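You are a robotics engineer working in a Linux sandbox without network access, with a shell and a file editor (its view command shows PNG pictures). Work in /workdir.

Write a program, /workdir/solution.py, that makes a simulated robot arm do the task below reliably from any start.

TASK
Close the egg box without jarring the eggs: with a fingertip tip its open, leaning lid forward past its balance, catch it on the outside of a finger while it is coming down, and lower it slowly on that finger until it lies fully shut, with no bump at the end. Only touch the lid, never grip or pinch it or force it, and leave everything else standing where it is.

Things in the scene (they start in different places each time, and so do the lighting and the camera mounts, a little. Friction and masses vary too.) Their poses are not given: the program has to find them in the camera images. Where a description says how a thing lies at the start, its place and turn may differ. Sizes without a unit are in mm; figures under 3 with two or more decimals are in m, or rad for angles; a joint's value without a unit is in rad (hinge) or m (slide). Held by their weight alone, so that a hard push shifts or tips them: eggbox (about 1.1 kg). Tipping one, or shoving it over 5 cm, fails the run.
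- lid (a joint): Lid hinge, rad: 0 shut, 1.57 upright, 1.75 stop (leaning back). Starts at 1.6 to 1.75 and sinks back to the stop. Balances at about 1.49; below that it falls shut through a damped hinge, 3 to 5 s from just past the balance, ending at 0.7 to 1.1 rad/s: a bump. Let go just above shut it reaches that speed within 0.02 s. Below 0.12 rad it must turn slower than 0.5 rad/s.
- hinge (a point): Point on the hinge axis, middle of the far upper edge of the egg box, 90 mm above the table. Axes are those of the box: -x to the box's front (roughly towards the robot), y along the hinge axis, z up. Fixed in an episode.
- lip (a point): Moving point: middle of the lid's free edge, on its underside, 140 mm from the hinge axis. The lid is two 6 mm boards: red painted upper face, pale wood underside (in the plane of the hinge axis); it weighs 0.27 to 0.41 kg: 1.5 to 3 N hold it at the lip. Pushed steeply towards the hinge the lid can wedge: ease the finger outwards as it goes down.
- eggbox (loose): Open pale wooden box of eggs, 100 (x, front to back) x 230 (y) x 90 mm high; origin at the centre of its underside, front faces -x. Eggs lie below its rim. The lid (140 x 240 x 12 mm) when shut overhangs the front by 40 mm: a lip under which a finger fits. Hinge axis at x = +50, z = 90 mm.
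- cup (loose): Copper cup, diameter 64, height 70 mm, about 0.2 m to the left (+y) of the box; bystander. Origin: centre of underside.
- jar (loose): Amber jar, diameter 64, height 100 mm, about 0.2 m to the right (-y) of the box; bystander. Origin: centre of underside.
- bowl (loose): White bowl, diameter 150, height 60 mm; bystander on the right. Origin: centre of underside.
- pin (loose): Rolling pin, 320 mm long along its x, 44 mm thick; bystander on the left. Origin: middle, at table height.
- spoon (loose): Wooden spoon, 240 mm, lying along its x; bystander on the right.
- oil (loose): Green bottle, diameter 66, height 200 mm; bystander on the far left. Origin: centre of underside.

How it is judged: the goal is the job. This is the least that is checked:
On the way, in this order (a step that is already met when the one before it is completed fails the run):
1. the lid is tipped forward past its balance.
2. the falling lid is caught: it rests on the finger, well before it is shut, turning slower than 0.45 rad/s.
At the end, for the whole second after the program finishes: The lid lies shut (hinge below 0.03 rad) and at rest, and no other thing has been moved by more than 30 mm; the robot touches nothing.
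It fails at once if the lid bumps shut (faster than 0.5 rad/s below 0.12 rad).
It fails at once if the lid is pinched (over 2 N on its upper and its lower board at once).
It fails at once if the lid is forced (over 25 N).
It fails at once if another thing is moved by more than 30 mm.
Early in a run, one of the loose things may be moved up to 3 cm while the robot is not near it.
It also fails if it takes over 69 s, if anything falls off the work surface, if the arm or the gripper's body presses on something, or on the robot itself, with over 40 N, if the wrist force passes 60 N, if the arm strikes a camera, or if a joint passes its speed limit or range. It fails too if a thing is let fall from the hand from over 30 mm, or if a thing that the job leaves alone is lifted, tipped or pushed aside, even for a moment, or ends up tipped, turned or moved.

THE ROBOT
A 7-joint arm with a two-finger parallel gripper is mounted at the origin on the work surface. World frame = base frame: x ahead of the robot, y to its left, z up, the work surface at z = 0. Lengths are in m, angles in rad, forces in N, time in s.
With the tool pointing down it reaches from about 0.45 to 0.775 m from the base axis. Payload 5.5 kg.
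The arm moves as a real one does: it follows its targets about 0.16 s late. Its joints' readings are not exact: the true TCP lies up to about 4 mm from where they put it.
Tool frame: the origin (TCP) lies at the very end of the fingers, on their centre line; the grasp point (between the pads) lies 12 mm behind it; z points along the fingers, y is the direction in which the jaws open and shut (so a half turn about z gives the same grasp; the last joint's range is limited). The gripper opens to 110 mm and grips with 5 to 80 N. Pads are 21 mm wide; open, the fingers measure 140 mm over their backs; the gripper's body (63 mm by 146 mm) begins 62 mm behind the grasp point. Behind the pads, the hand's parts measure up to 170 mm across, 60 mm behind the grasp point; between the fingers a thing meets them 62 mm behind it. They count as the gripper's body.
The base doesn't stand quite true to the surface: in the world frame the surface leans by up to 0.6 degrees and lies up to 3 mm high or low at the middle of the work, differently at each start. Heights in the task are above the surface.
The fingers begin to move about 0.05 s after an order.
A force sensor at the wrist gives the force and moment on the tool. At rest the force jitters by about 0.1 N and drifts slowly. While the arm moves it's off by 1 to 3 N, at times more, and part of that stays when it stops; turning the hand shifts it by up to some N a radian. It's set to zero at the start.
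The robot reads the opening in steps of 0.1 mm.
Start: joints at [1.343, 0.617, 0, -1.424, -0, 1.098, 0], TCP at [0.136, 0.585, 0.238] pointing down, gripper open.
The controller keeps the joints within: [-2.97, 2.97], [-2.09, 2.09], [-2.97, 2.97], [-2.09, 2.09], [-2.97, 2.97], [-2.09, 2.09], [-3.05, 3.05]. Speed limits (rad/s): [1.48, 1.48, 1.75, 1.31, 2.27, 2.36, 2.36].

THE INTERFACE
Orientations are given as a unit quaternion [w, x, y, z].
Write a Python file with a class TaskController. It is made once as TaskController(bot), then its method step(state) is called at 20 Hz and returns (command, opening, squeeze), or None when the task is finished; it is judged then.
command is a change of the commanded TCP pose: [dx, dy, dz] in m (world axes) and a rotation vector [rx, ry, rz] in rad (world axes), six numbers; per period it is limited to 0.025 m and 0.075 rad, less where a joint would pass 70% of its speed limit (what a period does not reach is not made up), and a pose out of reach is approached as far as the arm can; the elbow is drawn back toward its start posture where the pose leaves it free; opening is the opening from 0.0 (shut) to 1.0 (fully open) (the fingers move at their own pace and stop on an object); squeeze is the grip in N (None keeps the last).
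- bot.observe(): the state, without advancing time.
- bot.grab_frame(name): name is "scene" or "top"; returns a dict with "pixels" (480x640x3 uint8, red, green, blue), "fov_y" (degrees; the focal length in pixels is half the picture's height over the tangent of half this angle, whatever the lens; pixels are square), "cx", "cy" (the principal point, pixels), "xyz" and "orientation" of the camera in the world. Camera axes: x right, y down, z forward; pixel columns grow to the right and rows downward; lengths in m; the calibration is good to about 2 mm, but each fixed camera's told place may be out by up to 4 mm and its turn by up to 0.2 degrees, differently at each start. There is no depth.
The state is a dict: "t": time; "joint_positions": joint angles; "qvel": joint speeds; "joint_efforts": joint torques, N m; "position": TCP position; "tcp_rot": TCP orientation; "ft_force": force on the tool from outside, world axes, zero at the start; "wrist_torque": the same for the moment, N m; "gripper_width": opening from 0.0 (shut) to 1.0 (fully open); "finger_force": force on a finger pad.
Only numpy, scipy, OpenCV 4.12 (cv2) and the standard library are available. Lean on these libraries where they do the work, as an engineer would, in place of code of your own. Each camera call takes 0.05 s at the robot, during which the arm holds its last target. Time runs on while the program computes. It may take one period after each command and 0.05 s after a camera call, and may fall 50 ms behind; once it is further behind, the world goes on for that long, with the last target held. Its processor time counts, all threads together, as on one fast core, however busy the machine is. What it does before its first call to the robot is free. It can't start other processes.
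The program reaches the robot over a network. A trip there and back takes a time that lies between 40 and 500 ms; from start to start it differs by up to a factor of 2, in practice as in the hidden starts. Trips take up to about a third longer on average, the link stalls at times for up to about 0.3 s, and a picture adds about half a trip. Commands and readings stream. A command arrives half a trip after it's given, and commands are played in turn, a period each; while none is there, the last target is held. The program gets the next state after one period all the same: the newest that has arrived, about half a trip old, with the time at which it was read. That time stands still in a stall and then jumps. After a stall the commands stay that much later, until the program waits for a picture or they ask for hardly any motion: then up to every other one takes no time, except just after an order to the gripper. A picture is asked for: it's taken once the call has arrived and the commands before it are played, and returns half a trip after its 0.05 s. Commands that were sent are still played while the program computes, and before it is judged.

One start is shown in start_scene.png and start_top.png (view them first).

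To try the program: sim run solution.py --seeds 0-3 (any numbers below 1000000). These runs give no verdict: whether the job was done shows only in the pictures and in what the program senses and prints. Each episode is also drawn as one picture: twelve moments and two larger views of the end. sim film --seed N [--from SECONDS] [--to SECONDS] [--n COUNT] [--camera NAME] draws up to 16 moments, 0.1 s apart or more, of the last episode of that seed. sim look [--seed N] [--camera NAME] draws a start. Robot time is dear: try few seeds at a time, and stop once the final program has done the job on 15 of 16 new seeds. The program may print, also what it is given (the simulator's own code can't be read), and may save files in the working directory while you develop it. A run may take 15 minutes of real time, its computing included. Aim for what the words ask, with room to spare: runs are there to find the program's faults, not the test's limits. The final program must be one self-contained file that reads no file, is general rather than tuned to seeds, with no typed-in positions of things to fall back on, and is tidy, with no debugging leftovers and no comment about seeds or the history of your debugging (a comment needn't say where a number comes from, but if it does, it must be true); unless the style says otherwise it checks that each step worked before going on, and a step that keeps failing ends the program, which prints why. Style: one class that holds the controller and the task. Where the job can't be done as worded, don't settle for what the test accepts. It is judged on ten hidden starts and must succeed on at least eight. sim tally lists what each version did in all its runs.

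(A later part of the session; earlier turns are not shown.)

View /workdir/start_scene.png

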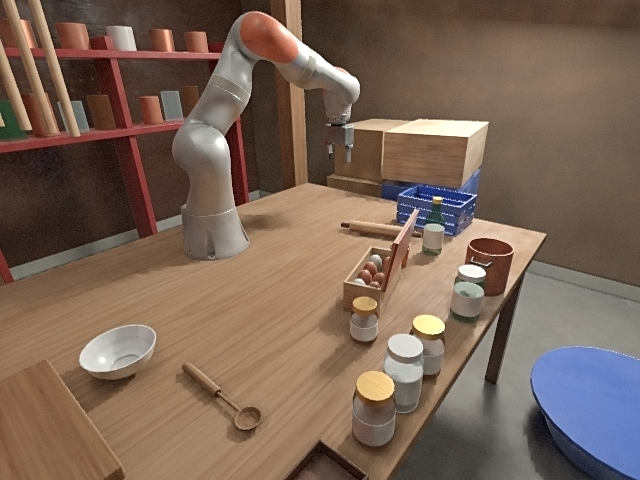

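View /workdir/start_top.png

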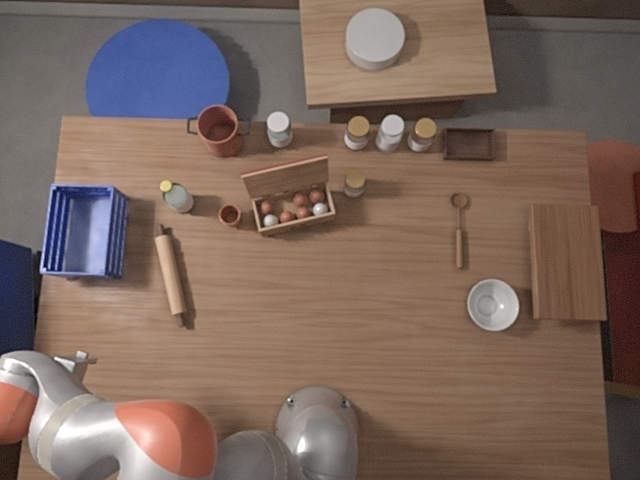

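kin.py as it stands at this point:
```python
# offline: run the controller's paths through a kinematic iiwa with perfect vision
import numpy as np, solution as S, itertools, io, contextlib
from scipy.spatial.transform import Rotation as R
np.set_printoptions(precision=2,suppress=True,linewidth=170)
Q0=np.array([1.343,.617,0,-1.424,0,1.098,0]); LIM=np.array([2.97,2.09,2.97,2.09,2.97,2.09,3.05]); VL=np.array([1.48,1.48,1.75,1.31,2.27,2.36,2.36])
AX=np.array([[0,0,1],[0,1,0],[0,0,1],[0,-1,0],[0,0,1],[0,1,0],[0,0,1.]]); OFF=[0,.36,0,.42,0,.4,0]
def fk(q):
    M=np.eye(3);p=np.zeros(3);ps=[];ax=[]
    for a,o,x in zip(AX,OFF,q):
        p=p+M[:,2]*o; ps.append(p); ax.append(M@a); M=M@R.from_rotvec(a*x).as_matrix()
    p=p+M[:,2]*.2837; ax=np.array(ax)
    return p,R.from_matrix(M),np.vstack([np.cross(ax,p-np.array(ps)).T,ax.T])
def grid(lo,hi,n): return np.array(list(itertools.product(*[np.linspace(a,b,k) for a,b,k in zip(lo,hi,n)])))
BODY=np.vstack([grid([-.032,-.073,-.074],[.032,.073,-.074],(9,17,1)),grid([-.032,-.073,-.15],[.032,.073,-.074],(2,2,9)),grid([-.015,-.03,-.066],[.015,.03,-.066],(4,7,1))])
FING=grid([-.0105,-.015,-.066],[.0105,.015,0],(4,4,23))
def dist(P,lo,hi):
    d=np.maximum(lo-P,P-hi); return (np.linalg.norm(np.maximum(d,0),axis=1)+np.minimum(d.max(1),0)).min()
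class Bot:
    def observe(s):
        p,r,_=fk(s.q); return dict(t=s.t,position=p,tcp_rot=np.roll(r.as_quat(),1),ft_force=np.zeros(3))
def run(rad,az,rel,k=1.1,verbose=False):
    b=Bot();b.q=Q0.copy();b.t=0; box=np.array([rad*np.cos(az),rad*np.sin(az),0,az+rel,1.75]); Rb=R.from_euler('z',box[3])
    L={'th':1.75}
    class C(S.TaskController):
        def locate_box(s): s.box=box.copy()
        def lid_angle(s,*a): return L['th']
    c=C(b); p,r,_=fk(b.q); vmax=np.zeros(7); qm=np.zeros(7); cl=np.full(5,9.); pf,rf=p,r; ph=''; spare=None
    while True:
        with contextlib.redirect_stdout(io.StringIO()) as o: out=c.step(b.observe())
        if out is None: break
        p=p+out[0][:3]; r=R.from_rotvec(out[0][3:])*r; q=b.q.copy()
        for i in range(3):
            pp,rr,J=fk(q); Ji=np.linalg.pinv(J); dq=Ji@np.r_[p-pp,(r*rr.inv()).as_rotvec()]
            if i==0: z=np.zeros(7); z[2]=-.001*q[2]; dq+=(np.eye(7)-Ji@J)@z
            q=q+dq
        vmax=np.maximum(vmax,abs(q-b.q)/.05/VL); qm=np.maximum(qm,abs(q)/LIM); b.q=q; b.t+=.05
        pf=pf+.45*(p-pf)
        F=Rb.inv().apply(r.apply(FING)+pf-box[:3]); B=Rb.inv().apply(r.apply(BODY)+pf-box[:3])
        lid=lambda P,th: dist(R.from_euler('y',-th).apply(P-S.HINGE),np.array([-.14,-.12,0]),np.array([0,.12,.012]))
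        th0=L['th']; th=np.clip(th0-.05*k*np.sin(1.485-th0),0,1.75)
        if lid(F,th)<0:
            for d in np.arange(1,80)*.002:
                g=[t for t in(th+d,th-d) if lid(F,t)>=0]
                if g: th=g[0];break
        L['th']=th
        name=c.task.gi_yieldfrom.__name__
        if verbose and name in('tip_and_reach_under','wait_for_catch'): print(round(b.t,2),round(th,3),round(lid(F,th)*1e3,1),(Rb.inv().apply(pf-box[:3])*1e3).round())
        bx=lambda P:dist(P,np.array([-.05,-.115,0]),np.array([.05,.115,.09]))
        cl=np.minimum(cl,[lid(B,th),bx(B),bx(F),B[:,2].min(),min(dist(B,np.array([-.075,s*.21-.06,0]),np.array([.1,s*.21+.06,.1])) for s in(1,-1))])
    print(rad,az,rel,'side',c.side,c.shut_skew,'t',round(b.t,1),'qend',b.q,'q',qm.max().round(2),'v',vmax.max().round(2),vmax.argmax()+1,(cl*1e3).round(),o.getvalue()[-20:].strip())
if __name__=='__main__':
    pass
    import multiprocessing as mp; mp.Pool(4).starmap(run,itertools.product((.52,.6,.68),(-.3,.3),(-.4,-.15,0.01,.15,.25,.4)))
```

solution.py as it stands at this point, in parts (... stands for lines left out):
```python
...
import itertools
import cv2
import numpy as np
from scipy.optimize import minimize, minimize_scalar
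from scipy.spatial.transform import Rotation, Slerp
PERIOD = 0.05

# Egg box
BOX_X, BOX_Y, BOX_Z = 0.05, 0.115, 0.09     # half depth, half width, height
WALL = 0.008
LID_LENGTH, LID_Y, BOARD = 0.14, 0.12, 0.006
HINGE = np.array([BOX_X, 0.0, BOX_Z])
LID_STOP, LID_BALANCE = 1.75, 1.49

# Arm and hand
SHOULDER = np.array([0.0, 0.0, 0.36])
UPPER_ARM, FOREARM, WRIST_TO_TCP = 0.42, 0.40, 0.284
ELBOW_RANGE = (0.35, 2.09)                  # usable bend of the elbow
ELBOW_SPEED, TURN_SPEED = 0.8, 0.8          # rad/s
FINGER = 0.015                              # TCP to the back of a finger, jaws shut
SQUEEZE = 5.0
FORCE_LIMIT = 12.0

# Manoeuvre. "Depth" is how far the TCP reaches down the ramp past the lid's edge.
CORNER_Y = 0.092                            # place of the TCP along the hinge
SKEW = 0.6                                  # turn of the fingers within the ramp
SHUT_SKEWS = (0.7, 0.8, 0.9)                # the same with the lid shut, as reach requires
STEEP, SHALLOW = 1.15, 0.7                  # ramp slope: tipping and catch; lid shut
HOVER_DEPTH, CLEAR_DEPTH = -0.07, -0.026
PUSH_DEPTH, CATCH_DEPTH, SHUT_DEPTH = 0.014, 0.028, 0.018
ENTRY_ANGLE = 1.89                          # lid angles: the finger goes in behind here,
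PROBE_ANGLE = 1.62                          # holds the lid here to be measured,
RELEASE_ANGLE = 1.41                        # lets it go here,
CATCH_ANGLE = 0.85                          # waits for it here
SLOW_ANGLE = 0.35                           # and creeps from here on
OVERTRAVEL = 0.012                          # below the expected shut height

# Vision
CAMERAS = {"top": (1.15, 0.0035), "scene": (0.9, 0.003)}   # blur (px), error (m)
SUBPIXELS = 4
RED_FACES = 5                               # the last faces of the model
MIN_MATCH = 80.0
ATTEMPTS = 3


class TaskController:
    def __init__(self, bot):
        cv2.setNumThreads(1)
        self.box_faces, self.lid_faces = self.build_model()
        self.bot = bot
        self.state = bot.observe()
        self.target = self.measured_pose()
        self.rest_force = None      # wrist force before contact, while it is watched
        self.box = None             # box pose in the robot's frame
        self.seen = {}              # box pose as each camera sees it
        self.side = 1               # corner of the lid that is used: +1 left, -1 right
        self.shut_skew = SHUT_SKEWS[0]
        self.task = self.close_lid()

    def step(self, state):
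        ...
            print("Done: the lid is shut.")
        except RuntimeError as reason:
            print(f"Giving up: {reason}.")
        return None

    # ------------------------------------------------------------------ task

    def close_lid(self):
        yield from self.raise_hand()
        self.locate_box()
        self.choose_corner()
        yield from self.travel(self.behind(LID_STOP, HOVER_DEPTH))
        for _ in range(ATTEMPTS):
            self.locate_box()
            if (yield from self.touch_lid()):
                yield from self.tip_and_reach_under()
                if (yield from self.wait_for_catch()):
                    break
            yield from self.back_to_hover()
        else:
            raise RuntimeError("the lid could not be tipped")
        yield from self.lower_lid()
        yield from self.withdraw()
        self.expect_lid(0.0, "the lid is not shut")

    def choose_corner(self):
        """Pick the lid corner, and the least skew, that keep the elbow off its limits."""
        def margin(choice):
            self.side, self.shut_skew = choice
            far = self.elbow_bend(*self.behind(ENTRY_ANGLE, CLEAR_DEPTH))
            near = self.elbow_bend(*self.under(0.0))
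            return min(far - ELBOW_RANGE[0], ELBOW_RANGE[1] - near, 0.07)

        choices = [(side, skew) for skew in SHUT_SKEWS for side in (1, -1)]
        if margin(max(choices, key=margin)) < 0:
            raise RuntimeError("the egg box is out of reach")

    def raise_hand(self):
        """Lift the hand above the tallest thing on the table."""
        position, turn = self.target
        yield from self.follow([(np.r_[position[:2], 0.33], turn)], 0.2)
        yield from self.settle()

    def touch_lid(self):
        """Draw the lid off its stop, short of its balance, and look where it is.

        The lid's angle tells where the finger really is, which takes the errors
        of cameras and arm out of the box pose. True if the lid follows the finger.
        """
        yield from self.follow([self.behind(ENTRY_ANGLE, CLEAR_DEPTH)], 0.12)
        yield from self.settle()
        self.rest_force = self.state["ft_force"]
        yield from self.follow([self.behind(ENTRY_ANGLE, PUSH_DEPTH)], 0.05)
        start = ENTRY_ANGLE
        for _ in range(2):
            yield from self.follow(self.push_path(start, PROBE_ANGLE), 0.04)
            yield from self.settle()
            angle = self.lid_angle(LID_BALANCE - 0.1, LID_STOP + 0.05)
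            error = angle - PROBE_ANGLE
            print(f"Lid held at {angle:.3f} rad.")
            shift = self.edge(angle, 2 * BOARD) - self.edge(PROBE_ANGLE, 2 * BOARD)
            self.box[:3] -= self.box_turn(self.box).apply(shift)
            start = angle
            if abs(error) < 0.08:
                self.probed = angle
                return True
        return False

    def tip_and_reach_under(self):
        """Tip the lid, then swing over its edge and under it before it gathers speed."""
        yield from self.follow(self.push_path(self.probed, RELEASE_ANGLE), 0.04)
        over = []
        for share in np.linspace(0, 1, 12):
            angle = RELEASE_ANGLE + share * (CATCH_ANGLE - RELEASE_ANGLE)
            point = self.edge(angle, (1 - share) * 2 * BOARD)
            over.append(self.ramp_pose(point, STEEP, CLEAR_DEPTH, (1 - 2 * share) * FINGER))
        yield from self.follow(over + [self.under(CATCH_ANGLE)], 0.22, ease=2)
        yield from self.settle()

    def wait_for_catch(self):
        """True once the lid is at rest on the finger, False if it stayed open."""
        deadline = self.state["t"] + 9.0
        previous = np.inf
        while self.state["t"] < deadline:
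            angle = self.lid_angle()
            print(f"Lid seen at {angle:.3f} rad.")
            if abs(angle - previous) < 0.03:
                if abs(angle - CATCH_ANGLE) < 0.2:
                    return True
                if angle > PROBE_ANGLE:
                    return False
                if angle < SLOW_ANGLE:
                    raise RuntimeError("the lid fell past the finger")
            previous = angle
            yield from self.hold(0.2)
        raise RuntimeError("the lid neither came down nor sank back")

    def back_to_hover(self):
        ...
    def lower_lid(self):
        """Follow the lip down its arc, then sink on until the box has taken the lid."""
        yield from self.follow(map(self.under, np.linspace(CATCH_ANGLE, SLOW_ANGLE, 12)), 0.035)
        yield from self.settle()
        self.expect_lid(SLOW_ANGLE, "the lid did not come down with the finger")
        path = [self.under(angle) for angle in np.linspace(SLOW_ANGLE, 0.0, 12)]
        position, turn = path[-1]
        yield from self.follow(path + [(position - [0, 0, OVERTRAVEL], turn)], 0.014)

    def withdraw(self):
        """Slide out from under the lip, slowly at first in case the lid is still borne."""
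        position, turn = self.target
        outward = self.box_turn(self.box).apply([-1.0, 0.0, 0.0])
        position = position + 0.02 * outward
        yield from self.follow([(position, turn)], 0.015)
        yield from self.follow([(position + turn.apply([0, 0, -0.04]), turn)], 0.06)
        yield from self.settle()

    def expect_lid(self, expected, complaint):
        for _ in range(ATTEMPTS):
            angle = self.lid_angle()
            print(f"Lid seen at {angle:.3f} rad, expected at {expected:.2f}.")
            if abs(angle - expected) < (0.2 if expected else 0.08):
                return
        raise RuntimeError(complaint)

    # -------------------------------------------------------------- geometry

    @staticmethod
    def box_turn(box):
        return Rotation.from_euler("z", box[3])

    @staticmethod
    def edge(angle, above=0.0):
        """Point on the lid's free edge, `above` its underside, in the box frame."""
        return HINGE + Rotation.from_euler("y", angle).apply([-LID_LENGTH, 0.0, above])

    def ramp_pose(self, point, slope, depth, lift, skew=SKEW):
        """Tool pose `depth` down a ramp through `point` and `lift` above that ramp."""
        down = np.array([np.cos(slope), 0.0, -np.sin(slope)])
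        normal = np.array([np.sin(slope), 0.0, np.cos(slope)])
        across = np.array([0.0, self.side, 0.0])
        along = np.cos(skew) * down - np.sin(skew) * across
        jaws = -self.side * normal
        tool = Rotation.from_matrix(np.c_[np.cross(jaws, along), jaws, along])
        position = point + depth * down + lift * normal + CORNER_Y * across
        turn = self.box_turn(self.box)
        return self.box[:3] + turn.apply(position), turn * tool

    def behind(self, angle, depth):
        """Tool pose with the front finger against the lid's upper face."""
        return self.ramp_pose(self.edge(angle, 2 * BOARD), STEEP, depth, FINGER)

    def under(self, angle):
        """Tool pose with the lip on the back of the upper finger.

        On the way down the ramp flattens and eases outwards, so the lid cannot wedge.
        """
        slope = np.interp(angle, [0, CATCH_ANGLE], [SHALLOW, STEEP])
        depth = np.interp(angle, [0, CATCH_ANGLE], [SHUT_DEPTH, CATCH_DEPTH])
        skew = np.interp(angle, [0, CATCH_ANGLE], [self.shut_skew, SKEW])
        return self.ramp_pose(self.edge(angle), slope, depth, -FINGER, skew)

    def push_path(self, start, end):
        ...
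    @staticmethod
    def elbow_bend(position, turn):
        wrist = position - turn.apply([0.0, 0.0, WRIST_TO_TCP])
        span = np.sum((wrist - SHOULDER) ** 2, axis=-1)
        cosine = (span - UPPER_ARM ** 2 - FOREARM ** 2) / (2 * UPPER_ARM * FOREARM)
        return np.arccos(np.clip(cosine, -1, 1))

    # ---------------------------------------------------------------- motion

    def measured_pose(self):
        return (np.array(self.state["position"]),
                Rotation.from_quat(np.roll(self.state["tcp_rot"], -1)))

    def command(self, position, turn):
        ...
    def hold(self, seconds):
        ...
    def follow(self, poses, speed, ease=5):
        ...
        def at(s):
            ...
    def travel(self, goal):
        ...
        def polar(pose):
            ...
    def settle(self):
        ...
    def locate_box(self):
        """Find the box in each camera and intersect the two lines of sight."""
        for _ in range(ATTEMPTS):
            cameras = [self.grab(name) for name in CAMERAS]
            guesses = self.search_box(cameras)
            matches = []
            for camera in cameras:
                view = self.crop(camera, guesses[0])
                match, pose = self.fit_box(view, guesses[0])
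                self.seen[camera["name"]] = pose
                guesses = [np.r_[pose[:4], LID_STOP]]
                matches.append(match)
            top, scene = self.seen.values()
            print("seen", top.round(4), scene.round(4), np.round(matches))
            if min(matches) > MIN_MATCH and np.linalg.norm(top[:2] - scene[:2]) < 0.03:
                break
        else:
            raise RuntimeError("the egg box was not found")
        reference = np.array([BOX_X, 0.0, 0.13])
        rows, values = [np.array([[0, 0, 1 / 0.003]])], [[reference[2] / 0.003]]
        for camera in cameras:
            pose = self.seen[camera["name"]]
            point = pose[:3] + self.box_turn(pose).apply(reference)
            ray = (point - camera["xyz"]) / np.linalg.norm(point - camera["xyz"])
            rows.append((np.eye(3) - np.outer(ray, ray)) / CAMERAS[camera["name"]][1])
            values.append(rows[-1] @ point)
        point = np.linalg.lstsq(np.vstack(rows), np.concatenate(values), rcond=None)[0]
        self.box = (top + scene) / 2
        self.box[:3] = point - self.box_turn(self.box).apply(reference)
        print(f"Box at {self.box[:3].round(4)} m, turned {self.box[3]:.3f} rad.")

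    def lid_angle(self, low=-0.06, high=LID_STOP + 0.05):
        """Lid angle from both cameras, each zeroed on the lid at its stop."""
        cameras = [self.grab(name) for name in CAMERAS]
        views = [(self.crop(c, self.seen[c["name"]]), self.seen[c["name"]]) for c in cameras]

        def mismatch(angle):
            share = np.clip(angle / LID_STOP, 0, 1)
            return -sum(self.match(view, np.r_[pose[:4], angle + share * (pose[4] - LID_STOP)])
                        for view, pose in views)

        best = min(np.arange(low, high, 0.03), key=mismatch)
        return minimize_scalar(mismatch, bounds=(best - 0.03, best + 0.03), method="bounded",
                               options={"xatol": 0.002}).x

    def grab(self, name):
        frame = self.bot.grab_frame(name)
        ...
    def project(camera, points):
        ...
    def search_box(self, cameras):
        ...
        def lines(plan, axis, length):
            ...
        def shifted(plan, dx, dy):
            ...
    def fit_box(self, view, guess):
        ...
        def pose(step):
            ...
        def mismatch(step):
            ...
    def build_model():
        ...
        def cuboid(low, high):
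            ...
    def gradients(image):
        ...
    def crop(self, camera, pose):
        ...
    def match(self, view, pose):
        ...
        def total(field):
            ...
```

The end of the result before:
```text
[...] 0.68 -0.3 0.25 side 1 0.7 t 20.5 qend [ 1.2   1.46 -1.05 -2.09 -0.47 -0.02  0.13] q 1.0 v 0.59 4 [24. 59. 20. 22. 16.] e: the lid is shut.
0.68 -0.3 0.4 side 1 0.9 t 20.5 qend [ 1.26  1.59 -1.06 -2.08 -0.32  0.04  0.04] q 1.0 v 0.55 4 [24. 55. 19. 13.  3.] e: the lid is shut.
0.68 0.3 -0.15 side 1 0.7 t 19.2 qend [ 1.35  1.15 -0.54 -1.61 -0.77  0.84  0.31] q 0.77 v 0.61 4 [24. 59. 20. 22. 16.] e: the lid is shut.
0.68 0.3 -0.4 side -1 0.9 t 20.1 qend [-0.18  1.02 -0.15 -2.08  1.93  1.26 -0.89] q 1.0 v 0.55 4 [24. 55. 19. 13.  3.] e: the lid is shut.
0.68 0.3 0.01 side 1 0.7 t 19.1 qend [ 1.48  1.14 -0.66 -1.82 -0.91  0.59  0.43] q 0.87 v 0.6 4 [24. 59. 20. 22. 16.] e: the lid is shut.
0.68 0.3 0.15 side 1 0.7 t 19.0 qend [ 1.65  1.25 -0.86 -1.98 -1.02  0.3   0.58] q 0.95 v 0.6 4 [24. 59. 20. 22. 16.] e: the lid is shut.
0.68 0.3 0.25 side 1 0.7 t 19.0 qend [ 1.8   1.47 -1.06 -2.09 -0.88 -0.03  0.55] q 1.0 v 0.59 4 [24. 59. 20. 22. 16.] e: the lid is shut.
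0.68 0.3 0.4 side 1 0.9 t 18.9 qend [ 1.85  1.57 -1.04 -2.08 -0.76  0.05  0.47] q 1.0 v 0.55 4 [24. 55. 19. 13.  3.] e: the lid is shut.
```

```bash
cd /workdir; python - <<'E'
s=open('solution.py').read()
def rep(a,b):
    global s
    assert s.count(a)==1,a
    s=s.replace(a,b)
def between(a,b,new):
    global s
    i=s.index(a); j=s.index(b,i); s=s[:i]+new+s[j:]
between("ELBOW_RANGE =","ELBOW_SPEED,","ELBOW_COMFORT = (0.55, 2.02)                # bend of the elbow that leaves room to spare\n")
between("SKEW = 0.6","STEEP, SHALLOW","""OPEN_SKEWS = (0.6, 0.45, 0.3)               # turn of the fingers within the ramp, in order
SHUT_SKEWS = (0.7, 0.8, 0.9)                # of preference, with the lid open and shut
""")
rep("        self.shut_skew = SHUT_SKEWS[0]\n","        self.open_skew, self.shut_skew = OPEN_SKEWS[0], SHUT_SKEWS[0]\n")
rep("        self.side = 1  ","        self.full_match = None      # how well the model matched when the box was located\n        self.side = 1  ")
between("    def close_lid","    def raise_hand",'''    def close_lid(self):
        yield from self.raise_hand()
        self.locate_box()
        self.choose_corner()
        self.choose_skews()
        yield from self.travel(self.behind(LID_STOP, HOVER_DEPTH))
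        for attempt in range(ATTEMPTS):
            self.locate_box()
            self.choose_skews()
            held = yield from self.touch_lid()
            if held is not None:
                yield from self.tip_and_reach_under(held, RELEASE_ANGLE - attempt * RELEASE_STEP)
                if (yield from self.wait_for_catch()):
                    break
            yield from self.back_to_hover()
        else:
            raise RuntimeError("the lid could not be tipped")
        yield from self.lower_lid()
        yield from self.withdraw()
        self.expect_lid(0.0, 0.08, "the lid is not shut")

    def choose_corner(self):
        """Take the lid corner at which the elbow folds least when the lid is shut."""
        bends = {}
        for side in (1, -1):
            self.side = side
            bends[side] = self.elbow_bend(*self.under(0.0))
        self.side = min(bends, key=bends.get)

    def choose_skews(self):
        """Turn the hand as needed to keep the elbow from stretching or folding fully."""
        for skew in OPEN_SKEWS:
            self.open_skew = skew
            if self.elbow_bend(*self.behind(ENTRY_ANGLE, CLEAR_DEPTH)) > ELBOW_COMFORT[0]:
                break
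        for skew in SHUT_SKEWS:
            self.shut_skew = skew
            if self.elbow_bend(*self.under(0.0)) < ELBOW_COMFORT[1]:
                break

''')
between("    def touch_lid","        over = []",'''    def touch_lid(self):
        """Draw the lid off its stop, short of its balance, and look where it is.

        The lid's angle tells where the finger really is, which takes the errors of
        cameras and arm out of the box pose. Returns that angle, or None if the box
        has been moved or the lid does not follow the finger.
        """
        yield from self.follow([self.behind(ENTRY_ANGLE, CLEAR_DEPTH)], 0.12)
        yield from self.settle()
        angle, quality = self.look_at_lid(PROBE_ANGLE)
        print(f"Lid seen at {angle:.3f} rad ({quality:.2f}).")
        if quality < MIN_QUALITY or abs(angle - LID_STOP) > 0.03:
            return None
        self.rest_force = self.state["ft_force"]
        yield from self.follow([self.behind(ENTRY_ANGLE, PUSH_DEPTH)], 0.05)
        angle = ENTRY_ANGLE
        for _ in range(2):
            yield from self.follow(self.push_path(angle, PROBE_ANGLE), 0.04)
            yield from self.settle()
            angle, quality = self.look_at_lid(RELEASE_ANGLE)
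            print(f"Lid held at {angle:.3f} rad ({quality:.2f}).")
            if quality < MIN_QUALITY:
                return None
            shift = self.edge(angle, 2 * BOARD) - self.edge(PROBE_ANGLE, 2 * BOARD)
            self.box[:3] -= self.box_turn(self.box).apply(shift)
            if angle < LID_STOP - 0.05:
                return angle
        return None

    def tip_and_reach_under(self, start, release):
        """Tip the lid, then swing over its edge and under it before it gathers speed."""
        yield from self.follow(self.push_path(start, release), 0.04)
''')
rep("angle = RELEASE_ANGLE + share * (CATCH_ANGLE - RELEASE_ANGLE)","angle = release + share * (CATCH_ANGLE - release)")
rep("            over.append(self.ramp_pose(point, STEEP, CLEAR_DEPTH, (1 - 2 * share) * FINGER))","            lift = (1 - 2 * share) * FINGER\n            over.append(self.ramp_pose(point, STEEP, CLEAR_DEPTH, lift, self.open_skew))")
rep('''            angle = self.lid_angle()
            print(f"Lid seen at {angle:.3f} rad.")''','''            angle, quality = self.look_at_lid()
            print(f"Lid seen at {angle:.3f} rad ({quality:.2f}).")''')
rep('expect_lid(SLOW_ANGLE, "','expect_lid(SLOW_ANGLE, 0.2, "')
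between("        outward = self.box_turn","    # -------------------------------------------------------------- geo",'''        for shift, speed in (([-0.02, 0.01 * self.side, 0.0], 0.015),
                             ([-0.03, 0.03 * self.side, 0.0], 0.05)):
            yield from self.follow([(position + self.box_turn(self.box).apply(shift), turn)], speed)
        yield from self.settle()

    def expect_lid(self, expected, tolerance, complaint):
        for _ in range(ATTEMPTS):
            angle, quality = self.look_at_lid()
            print(f"Lid seen at {angle:.3f} rad ({quality:.2f}), expected at {expected:.2f}.")
            if abs(angle - expected) < tolerance:
                return
        raise RuntimeError(complaint)

''')
rep("lift, skew=SKEW)","lift, skew)")
rep("STEEP, depth, FINGER)","STEEP, depth, FINGER, self.open_skew)")
rep("[self.shut_skew, SKEW]","[self.shut_skew, self.open_skew]")
rep("LID_STOP, LID_BALANCE = 1.75, 1.49","LID_STOP = 1.75")
rep("OVERTRAVEL =","RELEASE_STEP = 0.04                         # further past the balance at each new attempt\nOVERTRAVEL =")
rep("MIN_MATCH = 80.0\n","MIN_MATCH = 60.0                            # for the box to count as found in a camera\nMIN_QUALITY = 0.5                           # share of that first match, for it to be unmoved\n")
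between("    def lid_angle","        cameras = [self.grab(name) for name in CAMERAS]\n        views",'''    def look_at_lid(self, lowest=-0.06):
        """Lid angle, and the share of the full match that it gives.

        Both cameras count, each zeroed on how it saw the lid at its stop.
        """
''')
between("        best = min(np.arange(low","    def grab",'''        rough = min(np.arange(lowest, LID_STOP + 0.05, 0.03), key=mismatch)
        fit = minimize_scalar(mismatch, bounds=(rough - 0.03, rough + 0.03), method="bounded",
                              options={"xatol": 0.002})
        return fit.x, -fit.fun / self.full_match

''')
rep("        reference = np.array([BOX_X","        self.full_match = sum(matches)\n        reference = np.array([BOX_X")
open('solution.py','w').write(s)
E
sed -i "s/def lid_angle(s,\*a): return L\['th'\]/def look_at_lid(s,*a): return L['th'],1/; s/c.side,c.shut_skew/c.side,c.open_skew,c.shut_skew/; s/(.52,.6,.68),(-.3,.3),(-.4,-.15,0.01,.15,.25,.4)/(.5,.53,.68,.72),(-.3,.3),(-.4,-.01,0.01,.4)/" kin.py
OMP_NUM_THREADS=1 python -u kin.py | sort
```

```text
0.5 -0.3 -0.01 side 1 0.6 0.9 t 19.9 qend [ 1.1   1.18 -0.53 -1.92 -0.64  0.87  0.5 ] q 0.99 v 0.44 4 [24. 55. 19. 13.  3.] e: the lid is shut.
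0.5 -0.3 -0.4 side 1 0.6 0.7 t 20.1 qend [ 0.91  1.16 -0.52 -1.65 -0.47  1.04  0.38] q 0.84 v 0.4 4 [24. 59. 20. 22. 16.] e: the lid is shut.
0.5 -0.3 0.01 side -1 0.6 0.9 t 20.7 qend [-0.94  1.11 -0.35 -1.92  1.32  1.49 -0.94] q 0.99 v 0.44 4 [24. 55. 19. 13.  3.] e: the lid is shut.
0.5 -0.3 0.4 side -1 0.6 0.7 t 20.6 qend [-0.91  1.1  -0.29 -1.65  1.13  1.46 -0.8 ] q 0.84 v 0.4 4 [24. 59. 20. 22. 16.] e: the lid is shut.
0.5 0.3 -0.01 side 1 0.6 0.9 t 18.5 qend [ 1.55  1.11 -0.35 -1.92 -0.84  0.99  0.66] q 0.99 v 0.44 4 [24. 55. 19. 13.  3.] e: the lid is shut.
0.5 0.3 -0.4 side 1 0.6 0.7 t 18.7 qend [ 1.4   1.12 -0.37 -1.65 -0.62  1.1   0.49] q 0.84 v 0.4 4 [24. 59. 20. 22. 16.] e: the lid is shut.
0.5 0.3 0.01 side -1 0.6 0.9 t 19.6 qend [-0.44  1.08 -0.23 -1.92  1.25  1.39 -0.91] q 0.99 v 0.44 4 [24. 55. 19. 13.  3.] e: the lid is shut.
0.5 0.3 0.4 side -1 0.6 0.7 t 19.2 qend [-0.4   1.08 -0.17 -1.65  1.05  1.38 -0.76] q 0.84 v 0.4 4 [24. 59. 20. 22. 16.] e: the lid is shut.
0.53 -0.3 -0.01 side 1 0.6 0.8 t 20.0 qend [ 1.12  1.18 -0.61 -1.96 -0.69  0.72  0.5 ] q 0.97 v 0.47 4 [23. 57. 20. 18.  9.] e: the lid is shut.
0.53 -0.3 -0.4 side 1 0.6 0.7 t 20.2 qend [ 0.86  1.19 -0.53 -1.59 -0.48  1.05  0.34] q 0.8 v 0.43 4 [24. 59. 20. 22. 16.] e: the lid is shut.
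0.53 -0.3 0.01 side -1 0.6 0.8 t 20.7 qend [-0.9   1.07 -0.33 -1.96  1.42  1.41 -0.93] q 0.97 v 0.47 4 [23. 57. 20. 18.  9.] e: the lid is shut.
0.53 -0.3 0.4 side -1 0.6 0.7 t 20.7 qend [-0.9   1.12 -0.26 -1.59  1.14  1.45 -0.74] q 0.8 v 0.43 4 [24. 59. 20. 22. 16.] e: the lid is shut.
0.53 0.3 -0.01 side 1 0.6 0.8 t 18.6 qend [ 1.55  1.09 -0.42 -1.96 -0.92  0.85  0.67] q 0.97 v 0.47 4 [23. 57. 20. 18.  9.] e: the lid is shut.
0.53 0.3 -0.4 side 1 0.6 0.7 t 18.8 qend [ 1.37  1.14 -0.39 -1.59 -0.62  1.1   0.44] q 0.8 v 0.43 4 [24. 59. 20. 22. 16.] e: the lid is shut.
0.53 0.3 0.01 side -1 0.6 0.8 t 19.6 qend [-0.41  1.04 -0.2  -1.96  1.35  1.31 -0.91] q 0.97 v 0.47 4 [23. 57. 20. 18.  9.] e: the lid is shut.
0.53 0.3 0.4 side -1 0.6 0.7 t 19.2 qend [-0.39  1.1  -0.14 -1.59  1.05  1.37 -0.7 ] q 0.8 v 0.43 4 [24. 59. 20. 22. 16.] e: the lid is shut.
0.68 -0.3 -0.01 side 1 0.6 0.7 t 20.6 qend [ 0.93  1.27 -0.77 -1.73 -0.64  0.54  0.25] q 0.83 v 0.6 4 [24. 59. 20. 22. 16.] e: the lid is shut.
0.68 -0.3 -0.4 side 1 0.3 0.7 t 20.8 qend [ 0.66  1.35 -0.62 -1.16 -0.41  1.14  0.09] q 0.68 v 0.6 4 [24. 59. 21. 22. 17.] e: the lid is shut.
0.68 -0.3 0.01 side -1 0.6 0.7 t 21.2 qend [-0.85  1.06 -0.14 -1.73  1.52  1.17 -0.67] q 0.83 v 0.6 4 [24. 59. 20. 22. 16.] e: the lid is shut.
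0.68 -0.3 0.4 side -1 0.3 0.7 t 21.2 qend [-0.89  1.25 -0.07 -1.16  1.08  1.4  -0.38] q 0.7 v 0.6 4 [24. 59. 21. 22. 17.] e: the lid is shut.
0.68 0.3 -0.01 side 1 0.6 0.7 t 19.0 qend [ 1.43  1.19 -0.63 -1.73 -0.88  0.63  0.41] q 0.83 v 0.6 4 [24. 59. 20. 22. 16.] e: the lid is shut.
0.68 0.3 -0.4 side 1 0.3 0.7 t 19.2 qend [ 1.2   1.32 -0.5  -1.16 -0.54  1.17  0.16] q 0.68 v 0.6 4 [24. 59. 21. 22. 17.] e: the lid is shut.
0.68 0.3 0.01 side -1 0.6 0.7 t 19.7 qend [-0.35  1.05 -0.   -1.73  1.44  1.07 -0.66] q 0.83 v 0.6 4 [24. 59. 20. 22. 16.] e: the lid is shut.
0.68 0.3 0.4 side -1 0.3 0.7 t 19.6 qend [-0.35  1.25  0.04 -1.16  0.98  1.35 -0.35] q 0.69 v 0.6 4 [24. 59. 21. 22. 17.] e: the lid is shut.
0.72 -0.3 -0.01 side 1 0.6 0.7 t 20.8 qend [ 0.85  1.29 -0.77 -1.63 -0.63  0.56  0.18] q 0.79 v 0.59 4 [24. 59. 20. 22. 16.] e: the lid is shut.
0.72 -0.3 -0.4 side 1 0.3 0.7 t 21.1 qend [-131.98   33.61   62.11  107.83   71.75   -2.14 -135.5 ] q 56.89 v 1622.56 4 [24. 59. 21. 22. 17.] e: the lid is shut.
0.72 -0.3 0.01 side -1 0.6 0.7 t 21.4 qend [-0.86  1.08 -0.06 -1.63  1.48  1.1  -0.58] q 0.79 v 0.59 4 [24. 59. 20. 22. 16.] e: the lid is shut.
0.72 -0.3 0.4 side -1 0.3 0.7 t 21.5 qend [-0.92  2.3  -0.06  1.01  1.16  1.91  0.64] q 1.11 v 10.29 4 [24. 59. 21. 22. 17.] e: the lid is shut.
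0.72 0.3 -0.01 side 1 0.6 0.7 t 19.2 qend [ 1.37  1.22 -0.64 -1.63 -0.84  0.63  0.32] q 0.79 v 0.59 4 [24. 59. 20. 22. 16.] e: the lid is shut.
0.72 0.3 -0.4 side 1 0.3 0.7 t 19.5 qend [-275.77   95.6  -436.26   -5.27 -155.34 -111.51 -119.03] q 164.19 v 5471.77 3 [24. 59. 21. 22. 17.] e: the lid is shut.
0.72 0.3 0.01 side -1 0.6 0.7 t 19.8 qend [-0.36  1.08  0.07 -1.63  1.39  1.01 -0.57] q 0.79 v 0.59 4 [24. 59. 20. 22. 16.] e: the lid is shut.
0.72 0.3 0.4 side -1 0.3 0.7 t 19.9 qend [-0.34  1.31  0.1  -1.01  0.94  1.35 -0.25] q 0.81 v 10.75 4 [24. 59. 21. 22. 17.] e: the lid is shut.
```

```bash
cd /workdir; python - <<'E'
s=open('solution.py').read()
def between(a,b,new):
    global s
    i=s.index(a); j=s.index(b,i); s=s[:i]+new+s[j:]
between("    def choose_corner","    def raise_hand",'''    def choose_corner(self):
        """Take the lid corner that is within reach and at which the elbow folds least."""
        ranks = {}
        for side in (1, -1):
            self.side = side
            self.open_skew, self.shut_skew = OPEN_SKEWS[-1], SHUT_SKEWS[-1]
            ranks[side] = (self.least_bend() < ELBOW_STRETCHED, self.most_bend())
        self.side = min(ranks, key=ranks.get)

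    def choose_skews(self):
        """Turn the hand as needed to keep the elbow from stretching or folding fully."""
        for skew in OPEN_SKEWS:
            self.open_skew = skew
            if self.least_bend() > ELBOW_COMFORT[0]:
                break
        for skew in SHUT_SKEWS:
            self.shut_skew = skew
            if self.most_bend() < ELBOW_COMFORT[1]:
                break

''')
s=s.replace("    # ---------------------------------------------------------------- motion",'''    def least_bend(self):
        return self.elbow_bend(*self.behind(ENTRY_ANGLE, CLEAR_DEPTH))

    def most_bend(self):
        return self.elbow_bend(*self.under(0.0))

    # ---------------------------------------------------------------- motion''')
s=s.replace("ELBOW_SPEED, TURN","ELBOW_STRETCHED = 0.35                      # bend below which a pose is out of reach\nELBOW_SPEED, TURN",1)
open('solution.py','w').write(s)
E
sed -i "s/(.5,.53,.68,.72),(-.3,.3),(-.4,-.01,0.01,.4)/(.68,.7,.72),(-.3,),(-.4,-.25,.25,.4)/" kin.py; OMP_NUM_THREADS=1 python -u kin.py | sort
cat solution.py tail.py > dev.py; sim run dev.py --seeds 0-1;  sim run dev.py --seeds 5-8
```

```text
0.68 -0.3 -0.25 side 1 0.45 0.7 t 20.7 qend [ 0.75  1.29 -0.65 -1.4  -0.5   0.92  0.14] q 0.71 v 0.61 4 [24. 60. 21. 22. 17.] e: the lid is shut.
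0.68 -0.3 -0.4 side 1 0.3 0.7 t 20.8 qend [ 0.66  1.35 -0.62 -1.16 -0.41  1.14  0.09] q 0.68 v 0.6 4 [24. 59. 21. 22. 17.] e: the lid is shut.
0.68 -0.3 0.25 side -1 0.45 0.7 t 21.2 qend [-0.89  1.16 -0.09 -1.4   1.22  1.28 -0.48] q 0.72 v 0.61 4 [24. 60. 21. 22. 17.] e: the lid is shut.
0.68 -0.3 0.4 side -1 0.3 0.7 t 21.2 qend [-0.89  1.25 -0.07 -1.16  1.08  1.4  -0.38] q 0.7 v 0.6 4 [24. 59. 21. 22. 17.] e: the lid is shut.
0.7 -0.3 -0.25 side 1 0.3 0.7 t 20.8 qend [ 0.75  1.32 -0.7  -1.34 -0.43  0.92  0.07] q 0.71 v 0.61 4 [24. 59. 21. 22. 17.] e: the lid is shut.
0.7 -0.3 -0.4 side 1 0.3 0.7 t 20.9 qend [ 0.62  1.37 -0.62 -1.09 -0.41  1.16  0.06] q 0.68 v 0.58 4 [24. 59. 21. 22. 17.] e: the lid is shut.
0.7 -0.3 0.25 side -1 0.3 0.7 t 21.3 qend [-0.89  1.18 -0.06 -1.34  1.2   1.27 -0.43] q 0.71 v 0.61 4 [24. 59. 21. 22. 17.] e: the lid is shut.
0.7 -0.3 0.4 side -1 0.3 0.7 t 21.3 qend [-0.89  1.28 -0.04 -1.09  1.06  1.4  -0.33] q 0.71 v 0.58 4 [24. 59. 21. 22. 17.] e: the lid is shut.
0.72 -0.3 -0.25 side 1 0.3 0.7 t 20.9 qend [ 0.71  1.34 -0.69 -1.28 -0.43  0.94  0.04] q 0.68 v 0.59 4 [24. 59. 21. 22. 17.] e: the lid is shut.
0.72 -0.3 -0.4 side -1 0.6 0.7 t 21.3 qend [-0.51  1.01 -0.27 -2.08  2.25  1.18 -0.84] q 0.99 v 0.59 4 [24. 59. 20. 22. 16.] e: the lid is shut.
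0.72 -0.3 0.25 side -1 0.3 0.7 t 21.4 qend [-0.9   1.2  -0.02 -1.28  1.17  1.25 -0.38] q 0.69 v 0.59 4 [24. 59. 21. 22. 17.] e: the lid is shut.
0.72 -0.3 0.4 side 1 0.6 0.7 t 20.5 qend [ 1.1   1.57 -1.08 -2.08 -0.13 -0.28 -0.24] q 0.99 v 0.59 4 [24. 59. 20. 22. 16.] e: the lid is shut.
seed 0: ran (36.28 s, 9.25 s of it while the program computed)
  peaks (forces smoothed over 0.04 s; joint_speed as a share of its limit): {'wrist_N': 3.26, 'joint_speed': 0.46}
  printed:
      t=0.0 raise_hand side 1 0.7 [ 1.34  0.62  0.   -1.42  0.    1.1   0.  ] [0. 0. 0.]
    seen [ 0.6077 -0.1436  0.     -0.5068  1.7837] [ 0.598  -0.1408  0.     -0.5142  1.774 ] [350. 422.]
    Box at [ 0.6037 -0.1442  0.0021] m, turned -0.511 rad.
      t=1.1 travel side 1 0.7 [ 1.34  0.54 -0.   -1.31 -0.    1.3  -0.  ] [-0.   0.3 -0. ]
    seen [ 0.6078 -0.1441  0.     -0.5086  1.7808] [ 0.5979 -0.1407  0.     -0.5137  1.774 ] [326. 409.]
    Box at [ 0.6038 -0.1444  0.0022] m, turned -0.511 rad.
      t=10.3 touch_lid side 1 0.7 [ 0.3   0.92 -0.39 -0.96 -0.42  1.34 -0.77] [-0.  -0.5 -0.8]
    Lid seen at 1.750 rad (1.00).
    Lid held at 1.593 rad (0.87).
      t=16.6 tip_and_reach_under side 1 0.7 [ 0.27  1.03 -0.37 -0.95 -0.43  1.26 -0.71] [ 0.3 -0.3 -0.7]
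    Lid seen at 1.269 rad (0.93).
      t=19.5 wait_for_catch side 1 0.7 [ 0.46  0.89 -0.38 -1.41 -0.48  1.07 -0.45] [ 0.4 -0.2 -0.6]
    Lid seen at 0.872 rad (0.80).
    Lid seen at 0.867 rad (0.79).
      t=22.0 lower_lid side 1 0.7 [ 0.46  0.89 -0.37 -1.41 -0.48  1.07 -0.45] [-0.   0.4 -1. ]
    Lid seen at 0.377 rad (0.68), expected at 0.35.
      t=31.1 withdraw side 1 0.7 [ 0.77  1.19 -0.54 -1.55 -0.67  0.9   0.28] [ 0.4 -0.5 -0.2]
    Lid seen at 0.002 rad (0.56), expected at 0.00.
    Done: the lid is shut.
      t=33.9 end side 1 0.7 [ 0.81  1.19 -0.5  -1.52 -0.65  0.97  0.31] [ 0.6 -0.5  0. ]
    saved 3
seed 1: ran (33.5 s, 7.88 s of it while the program computed)
  peaks (forces smoothed over 0.04 s; joint_speed as a share of its limit): {'wrist_N': 3.29, 'joint_speed': 0.5}
  printed:
      t=0.0 raise_hand side 1 0.7 [ 1.34  0.62  0.   -1.42  0.    1.1  -0.  ] [0. 0. 0.]
    seen [0.611  0.0216 0.     0.2766 1.7557] [0.6162 0.0106 0.     0.2844 1.7664] [245. 348.]
    Box at [ 0.6117  0.0196 -0.0022] m, turned 0.281 rad.
      t=1.0 travel side -1 0.7 [ 1.34  0.54 -0.   -1.31  0.    1.29 -0.  ] [ 0.  -0.   0.6]
    seen [0.6104 0.0213 0.     0.278  1.7605] [0.6161 0.0104 0.     0.2834 1.7669] [220. 358.]
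    Box at [ 0.6114  0.0195 -0.0023] m, turned 0.281 rad.
      t=9.0 touch_lid side -1 0.7 [-0.36  0.86  0.05 -1.03  0.69  1.36  0.64] [-1.2  0.3 -0.4]
    Lid seen at 1.750 rad (0.81).
    Lid held at 1.576 rad (0.69).
      t=14.9 tip_and_reach_under side -1 0.7 [-0.46  0.99  0.29 -1.02  0.51  1.23  0.67] [-1.   0.5 -0.1]
    Lid seen at 1.167 rad (0.85).
      t=17.7 wait_for_catch side -1 0.7 [-0.66  0.87  0.35 -1.46  0.53  1.04  0.42] [-0.7  0.9 -0.3]
    Lid seen at 0.856 rad (0.97).
    Lid seen at 0.856 rad (0.97).
      t=19.7 lower_lid side -1 0.7 [-0.66  0.87  0.35 -1.46  0.52  1.03  0.43] [-1.6  0.2 -0.7]
    Lid seen at 0.332 rad (0.82), expected at 0.35.
      t=28.6 withdraw side -1 0.7 [-1.    1.19  0.55 -1.59  0.69  0.86 -0.32] [-1.1  0.1 -0.4]
    Lid seen at -0.004 rad (0.82), expected at 0.00.
    Done: the lid is shut.
      t=31.2 end side -1 0.7 [-1.04  1.19  0.51 -1.57  0.67  0.93 -0.34] [-1.   0.3 -0.1]
    saved 2
seed 0 drawn, picture: /workdir/pics/film_9_0.png
seed 1 drawn, picture: /workdir/pics/film_9_1.png
2 run
seed 5: ran (33.37 s, 8.37 s of it while the program computed)
  peaks (forces smoothed over 0.04 s; joint_speed as a share of its limit): {'wrist_N': 3.28, 'joint_speed': 0.52}
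  printed:
      t=0.0 raise_hand side 1 0.7 [ 1.34  0.62  0.   -1.42  0.    1.1  -0.  ] [0. 0. 0.]
    seen [ 0.6248  0.0083  0.     -0.365   1.7582] [ 0.6242  0.0045  0.     -0.3417  1.7793] [361. 439.]
    Box at [ 6.24e-01  6.90e-03 -4.00e-04] m, turned -0.353 rad.
      t=1.2 travel side 1 0.7 [ 1.34  0.54 -0.   -1.31 -0.    1.3  -0.  ] [-0.  -0.1  0.3]
    seen [ 0.6245  0.0075  0.     -0.3665  1.7608] [ 0.6238  0.0042  0.     -0.3391  1.7814] [329. 412.]
    Box at [ 6.238e-01  6.300e-03 -3.000e-04] m, turned -0.353 rad.
      t=8.8 touch_lid side 1 0.7 [ 0.5   0.98 -0.36 -0.84 -0.42  1.44 -0.73] [ 0.6 -0.  -0.4]
    Lid seen at 1.749 rad (0.77).
    Lid held at 1.603 rad (0.59).
      t=14.9 tip_and_reach_under side 1 0.7 [ 0.47  1.09 -0.36 -0.83 -0.41  1.35 -0.69] [ 0.3  0.2 -0.4]
    Lid seen at 1.170 rad (0.64).
      t=17.7 wait_for_catch side 1 0.7 [ 0.67  0.94 -0.36 -1.31 -0.45  1.16 -0.43] [ 0.   0.2 -0.9]
    Lid seen at 0.860 rad (0.57).
    Lid seen at 0.862 rad (0.58).
      t=20.0 lower_lid side 1 0.7 [ 0.67  0.94 -0.36 -1.31 -0.45  1.16 -0.43] [-0.2  0.5 -1.4]
    Lid seen at 0.367 rad (0.47), expected at 0.35.
      t=28.8 withdraw side 1 0.7 [ 0.95  1.22 -0.5  -1.43 -0.62  1.01  0.26] [-0.3  0.4 -0.5]
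    Lid seen at -0.024 rad (0.44), expected at 0.00.
    Done: the lid is shut.
      t=31.4 end side 1 0.7 [ 0.99  1.23 -0.47 -1.39 -0.61  1.08  0.28] [ 0.3  0.3 -0.3]
    saved 4
seed 6: ran (33.67 s, 7.41 s of it while the program computed)
  peaks (forces smoothed over 0.04 s; joint_speed as a share of its limit): {'wrist_N': 3.24, 'joint_speed': 0.46}
  printed:
      t=0.0 raise_hand side 1 0.7 [ 1.34  0.62  0.   -1.42 -0.    1.1  -0.  ] [0. 0. 0.]
    seen [ 0.5794 -0.0632  0.     -0.0288  1.7793] [ 0.5793 -0.0592  0.     -0.0301  1.7517] [274. 239.]
    Box at [ 0.58   -0.0619  0.0006] m, turned -0.029 rad.
      t=1.2 travel side -1 0.7 [ 1.34  0.54 -0.   -1.31 -0.    1.3   0.  ] [-0.3  0.1  0.3]
    seen [ 0.5788 -0.063   0.     -0.0335  1.7855] [ 0.5783 -0.0588  0.     -0.0339  1.7616] [299. 245.]
    Box at [ 0.5792 -0.0617  0.0007] m, turned -0.034 rad.
      t=9.2 touch_lid side -1 0.7 [-0.51  0.7  -0.01 -1.31  0.78  1.21  0.63] [-0.5 -1.4 -0.1]
    Lid seen at 1.752 rad (0.99).
    Lid held at 1.568 rad (0.96).
      t=15.4 tip_and_reach_under side -1 0.7 [-0.67  0.83  0.28 -1.31  0.6   1.04  0.67] [-0.  -0.4 -0.3]
    Lid seen at 1.217 rad (1.18).
      t=18.4 wait_for_catch side -1 0.7 [-0.88  0.74  0.37 -1.72  0.65  0.86  0.4 ] [-0.1 -0.8 -0.3]
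    Lid seen at 0.855 rad (1.11).
    Lid seen at 0.855 rad (1.11).
      t=20.5 lower_lid side -1 0.7 [-0.89  0.74  0.37 -1.72  0.64  0.85  0.41] [-0.9 -0.8 -0.9]
    Lid seen at 0.341 rad (0.55), expected at 0.35.
      t=28.8 withdraw side -1 0.7 [-1.32  1.18  0.66 -1.86  0.82  0.61 -0.46] [ 0.2 -0.7  0.1]
    Lid seen at 0.006 rad (0.36), expected at 0.00.
    Done: the lid is shut.
      t=31.4 end side -1 0.7 [-1.37  1.16  0.61 -1.86  0.78  0.68 -0.47] [-0.4 -0.8 -0.3]
    saved 5
seed 7: ran (34.37 s, 9.16 s of it while the program computed)
  peaks (forces smoothed over 0.04 s; joint_speed as a share of its limit): {'wrist_N': 3.32, 'joint_speed': 0.52}
  printed:
      t=0.0 raise_hand side 1 0.7 [ 1.34  0.62  0.   -1.42  0.    1.1  -0.  ] [0. 0. 0.]
    seen [ 0.632   0.1025  0.     -0.3227  1.779 ] [ 0.6303  0.1093  0.     -0.3153  1.7899] [312. 377.]
    Box at [0.6323 0.1036 0.0012] m, turned -0.319 rad.
      t=1.0 travel side 1 0.7 [ 1.34  0.54 -0.   -1.31 -0.    1.29  0.  ] [0.1 0.1 0.4]
    seen [ 0.632   0.1021  0.     -0.3216  1.7718] [ 0.6303  0.1084  0.     -0.3158  1.7892] [288. 364.]
    Box at [0.6322 0.1031 0.0011] m, turned -0.319 rad.
      t=9.1 touch_lid side 1 0.7 [ 0.56  0.99 -0.31 -0.77 -0.35  1.42 -0.71] [ 0.2  0.2 -0.2]
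    Lid seen at 1.749 rad (1.02).
    Lid held at 1.588 rad (0.85).
      t=15.6 tip_and_reach_under side 1 0.7 [ 0.54  1.08 -0.31 -0.77 -0.35  1.33 -0.67] [ 0.  -0.3 -0.1]
    Lid seen at 1.269 rad (0.72).
      t=18.4 wait_for_catch side 1 0.7 [ 0.74  0.93 -0.31 -1.25 -0.39  1.12 -0.43] [-0.2 -0.1 -0. ]
    Lid seen at 1.015 rad (0.59).
    Lid seen at 0.857 rad (0.64).
    Lid seen at 0.857 rad (0.64).
      t=21.3 lower_lid side 1 0.7 [ 0.74  0.93 -0.31 -1.25 -0.39  1.12 -0.42] [-0.8  0.1 -0.8]
    Lid seen at 0.372 rad (0.49), expected at 0.35.
      t=29.4 withdraw side 1 0.7 [ 1.    1.29 -0.47 -1.21 -0.56  1.18  0.19] [-0.1  0.3  0.1]
    Lid seen at 0.012 rad (0.47), expected at 0.00.
    Done: the lid is shut.
      t=32.0 end side 1 0.7 [ 1.04  1.3  -0.44 -1.16 -0.55  1.25  0.21] [-0.2  0.3  0.3]
    saved 7
seed 8: ran (34.23 s, 8.07 s of it while the program computed)
  peaks (forces smoothed over 0.04 s; joint_speed as a share of its limit): {'wrist_N': 3.27, 'joint_speed': 0.44}
  printed:
      t=0.0 raise_hand side 1 0.7 [ 1.34  0.62 -0.   -1.42  0.    1.1   0.  ] [0. 0. 0.]
    seen [0.5464 0.0408 0.     0.074  1.7706] [0.5558 0.036  0.     0.0729 1.7603] [404. 224.]
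    Box at [ 0.5496  0.0415 -0.002 ] m, turned 0.073 rad.
      t=1.1 travel side 1 0.8 [ 1.34  0.54 -0.   -1.31 -0.    1.3   0.  ] [0.3 0.1 0.2]
    seen [0.5464 0.041  0.     0.0707 1.7691] [0.5556 0.036  0.     0.0715 1.7591] [317. 170.]
    Box at [ 0.5495  0.0416 -0.002 ] m, turned 0.071 rad.
      t=8.3 touch_lid side 1 0.8 [ 0.77  0.63 -0.37 -1.49 -0.58  1.03 -0.73] [0.  0.4 0.2]
    Lid seen at 1.746 rad (0.97).
    Lid held at 1.623 rad (0.97).
      t=14.8 tip_and_reach_under side 1 0.8 [ 0.77  0.77 -0.39 -1.48 -0.57  0.92 -0.68] [0.4 0.  0.2]
    Lid seen at 1.290 rad (1.18).
      t=17.8 wait_for_catch side 1 0.8 [ 0.96  0.68 -0.43 -1.88 -0.69  0.76 -0.36] [-0.   0.8 -0.1]
    Lid seen at 1.101 rad (0.87).
    Lid seen at 0.868 rad (1.08).
    Lid seen at 0.868 rad (1.08).
      t=20.5 lower_lid side 1 0.8 [ 0.96  0.68 -0.43 -1.88 -0.69  0.76 -0.36] [-0.5  0.3 -0.6]
    Lid seen at 0.363 rad (0.66), expected at 0.35.
      t=29.3 withdraw side 1 0.8 [ 1.37  1.19 -0.63 -1.93 -0.81  0.66  0.51] [-0.2  0.3 -0.1]
    Lid seen at 0.002 rad (0.71), expected at 0.00.
    Done: the lid is shut.
      t=31.9 end side 1 0.8 [ 1.42  1.17 -0.58 -1.92 -0.77  0.74  0.53] [-0.2  0.2 -0.3]
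    saved 6
seed 5 drawn, picture: /workdir/pics/film_13_5.png
seed 6 drawn, picture: /workdir/pics/film_13_6.png
seed 7 drawn, picture: /workdir/pics/film_13_7.png
seed 8 drawn, picture: /workdir/pics/film_13_8.png
4 run
```

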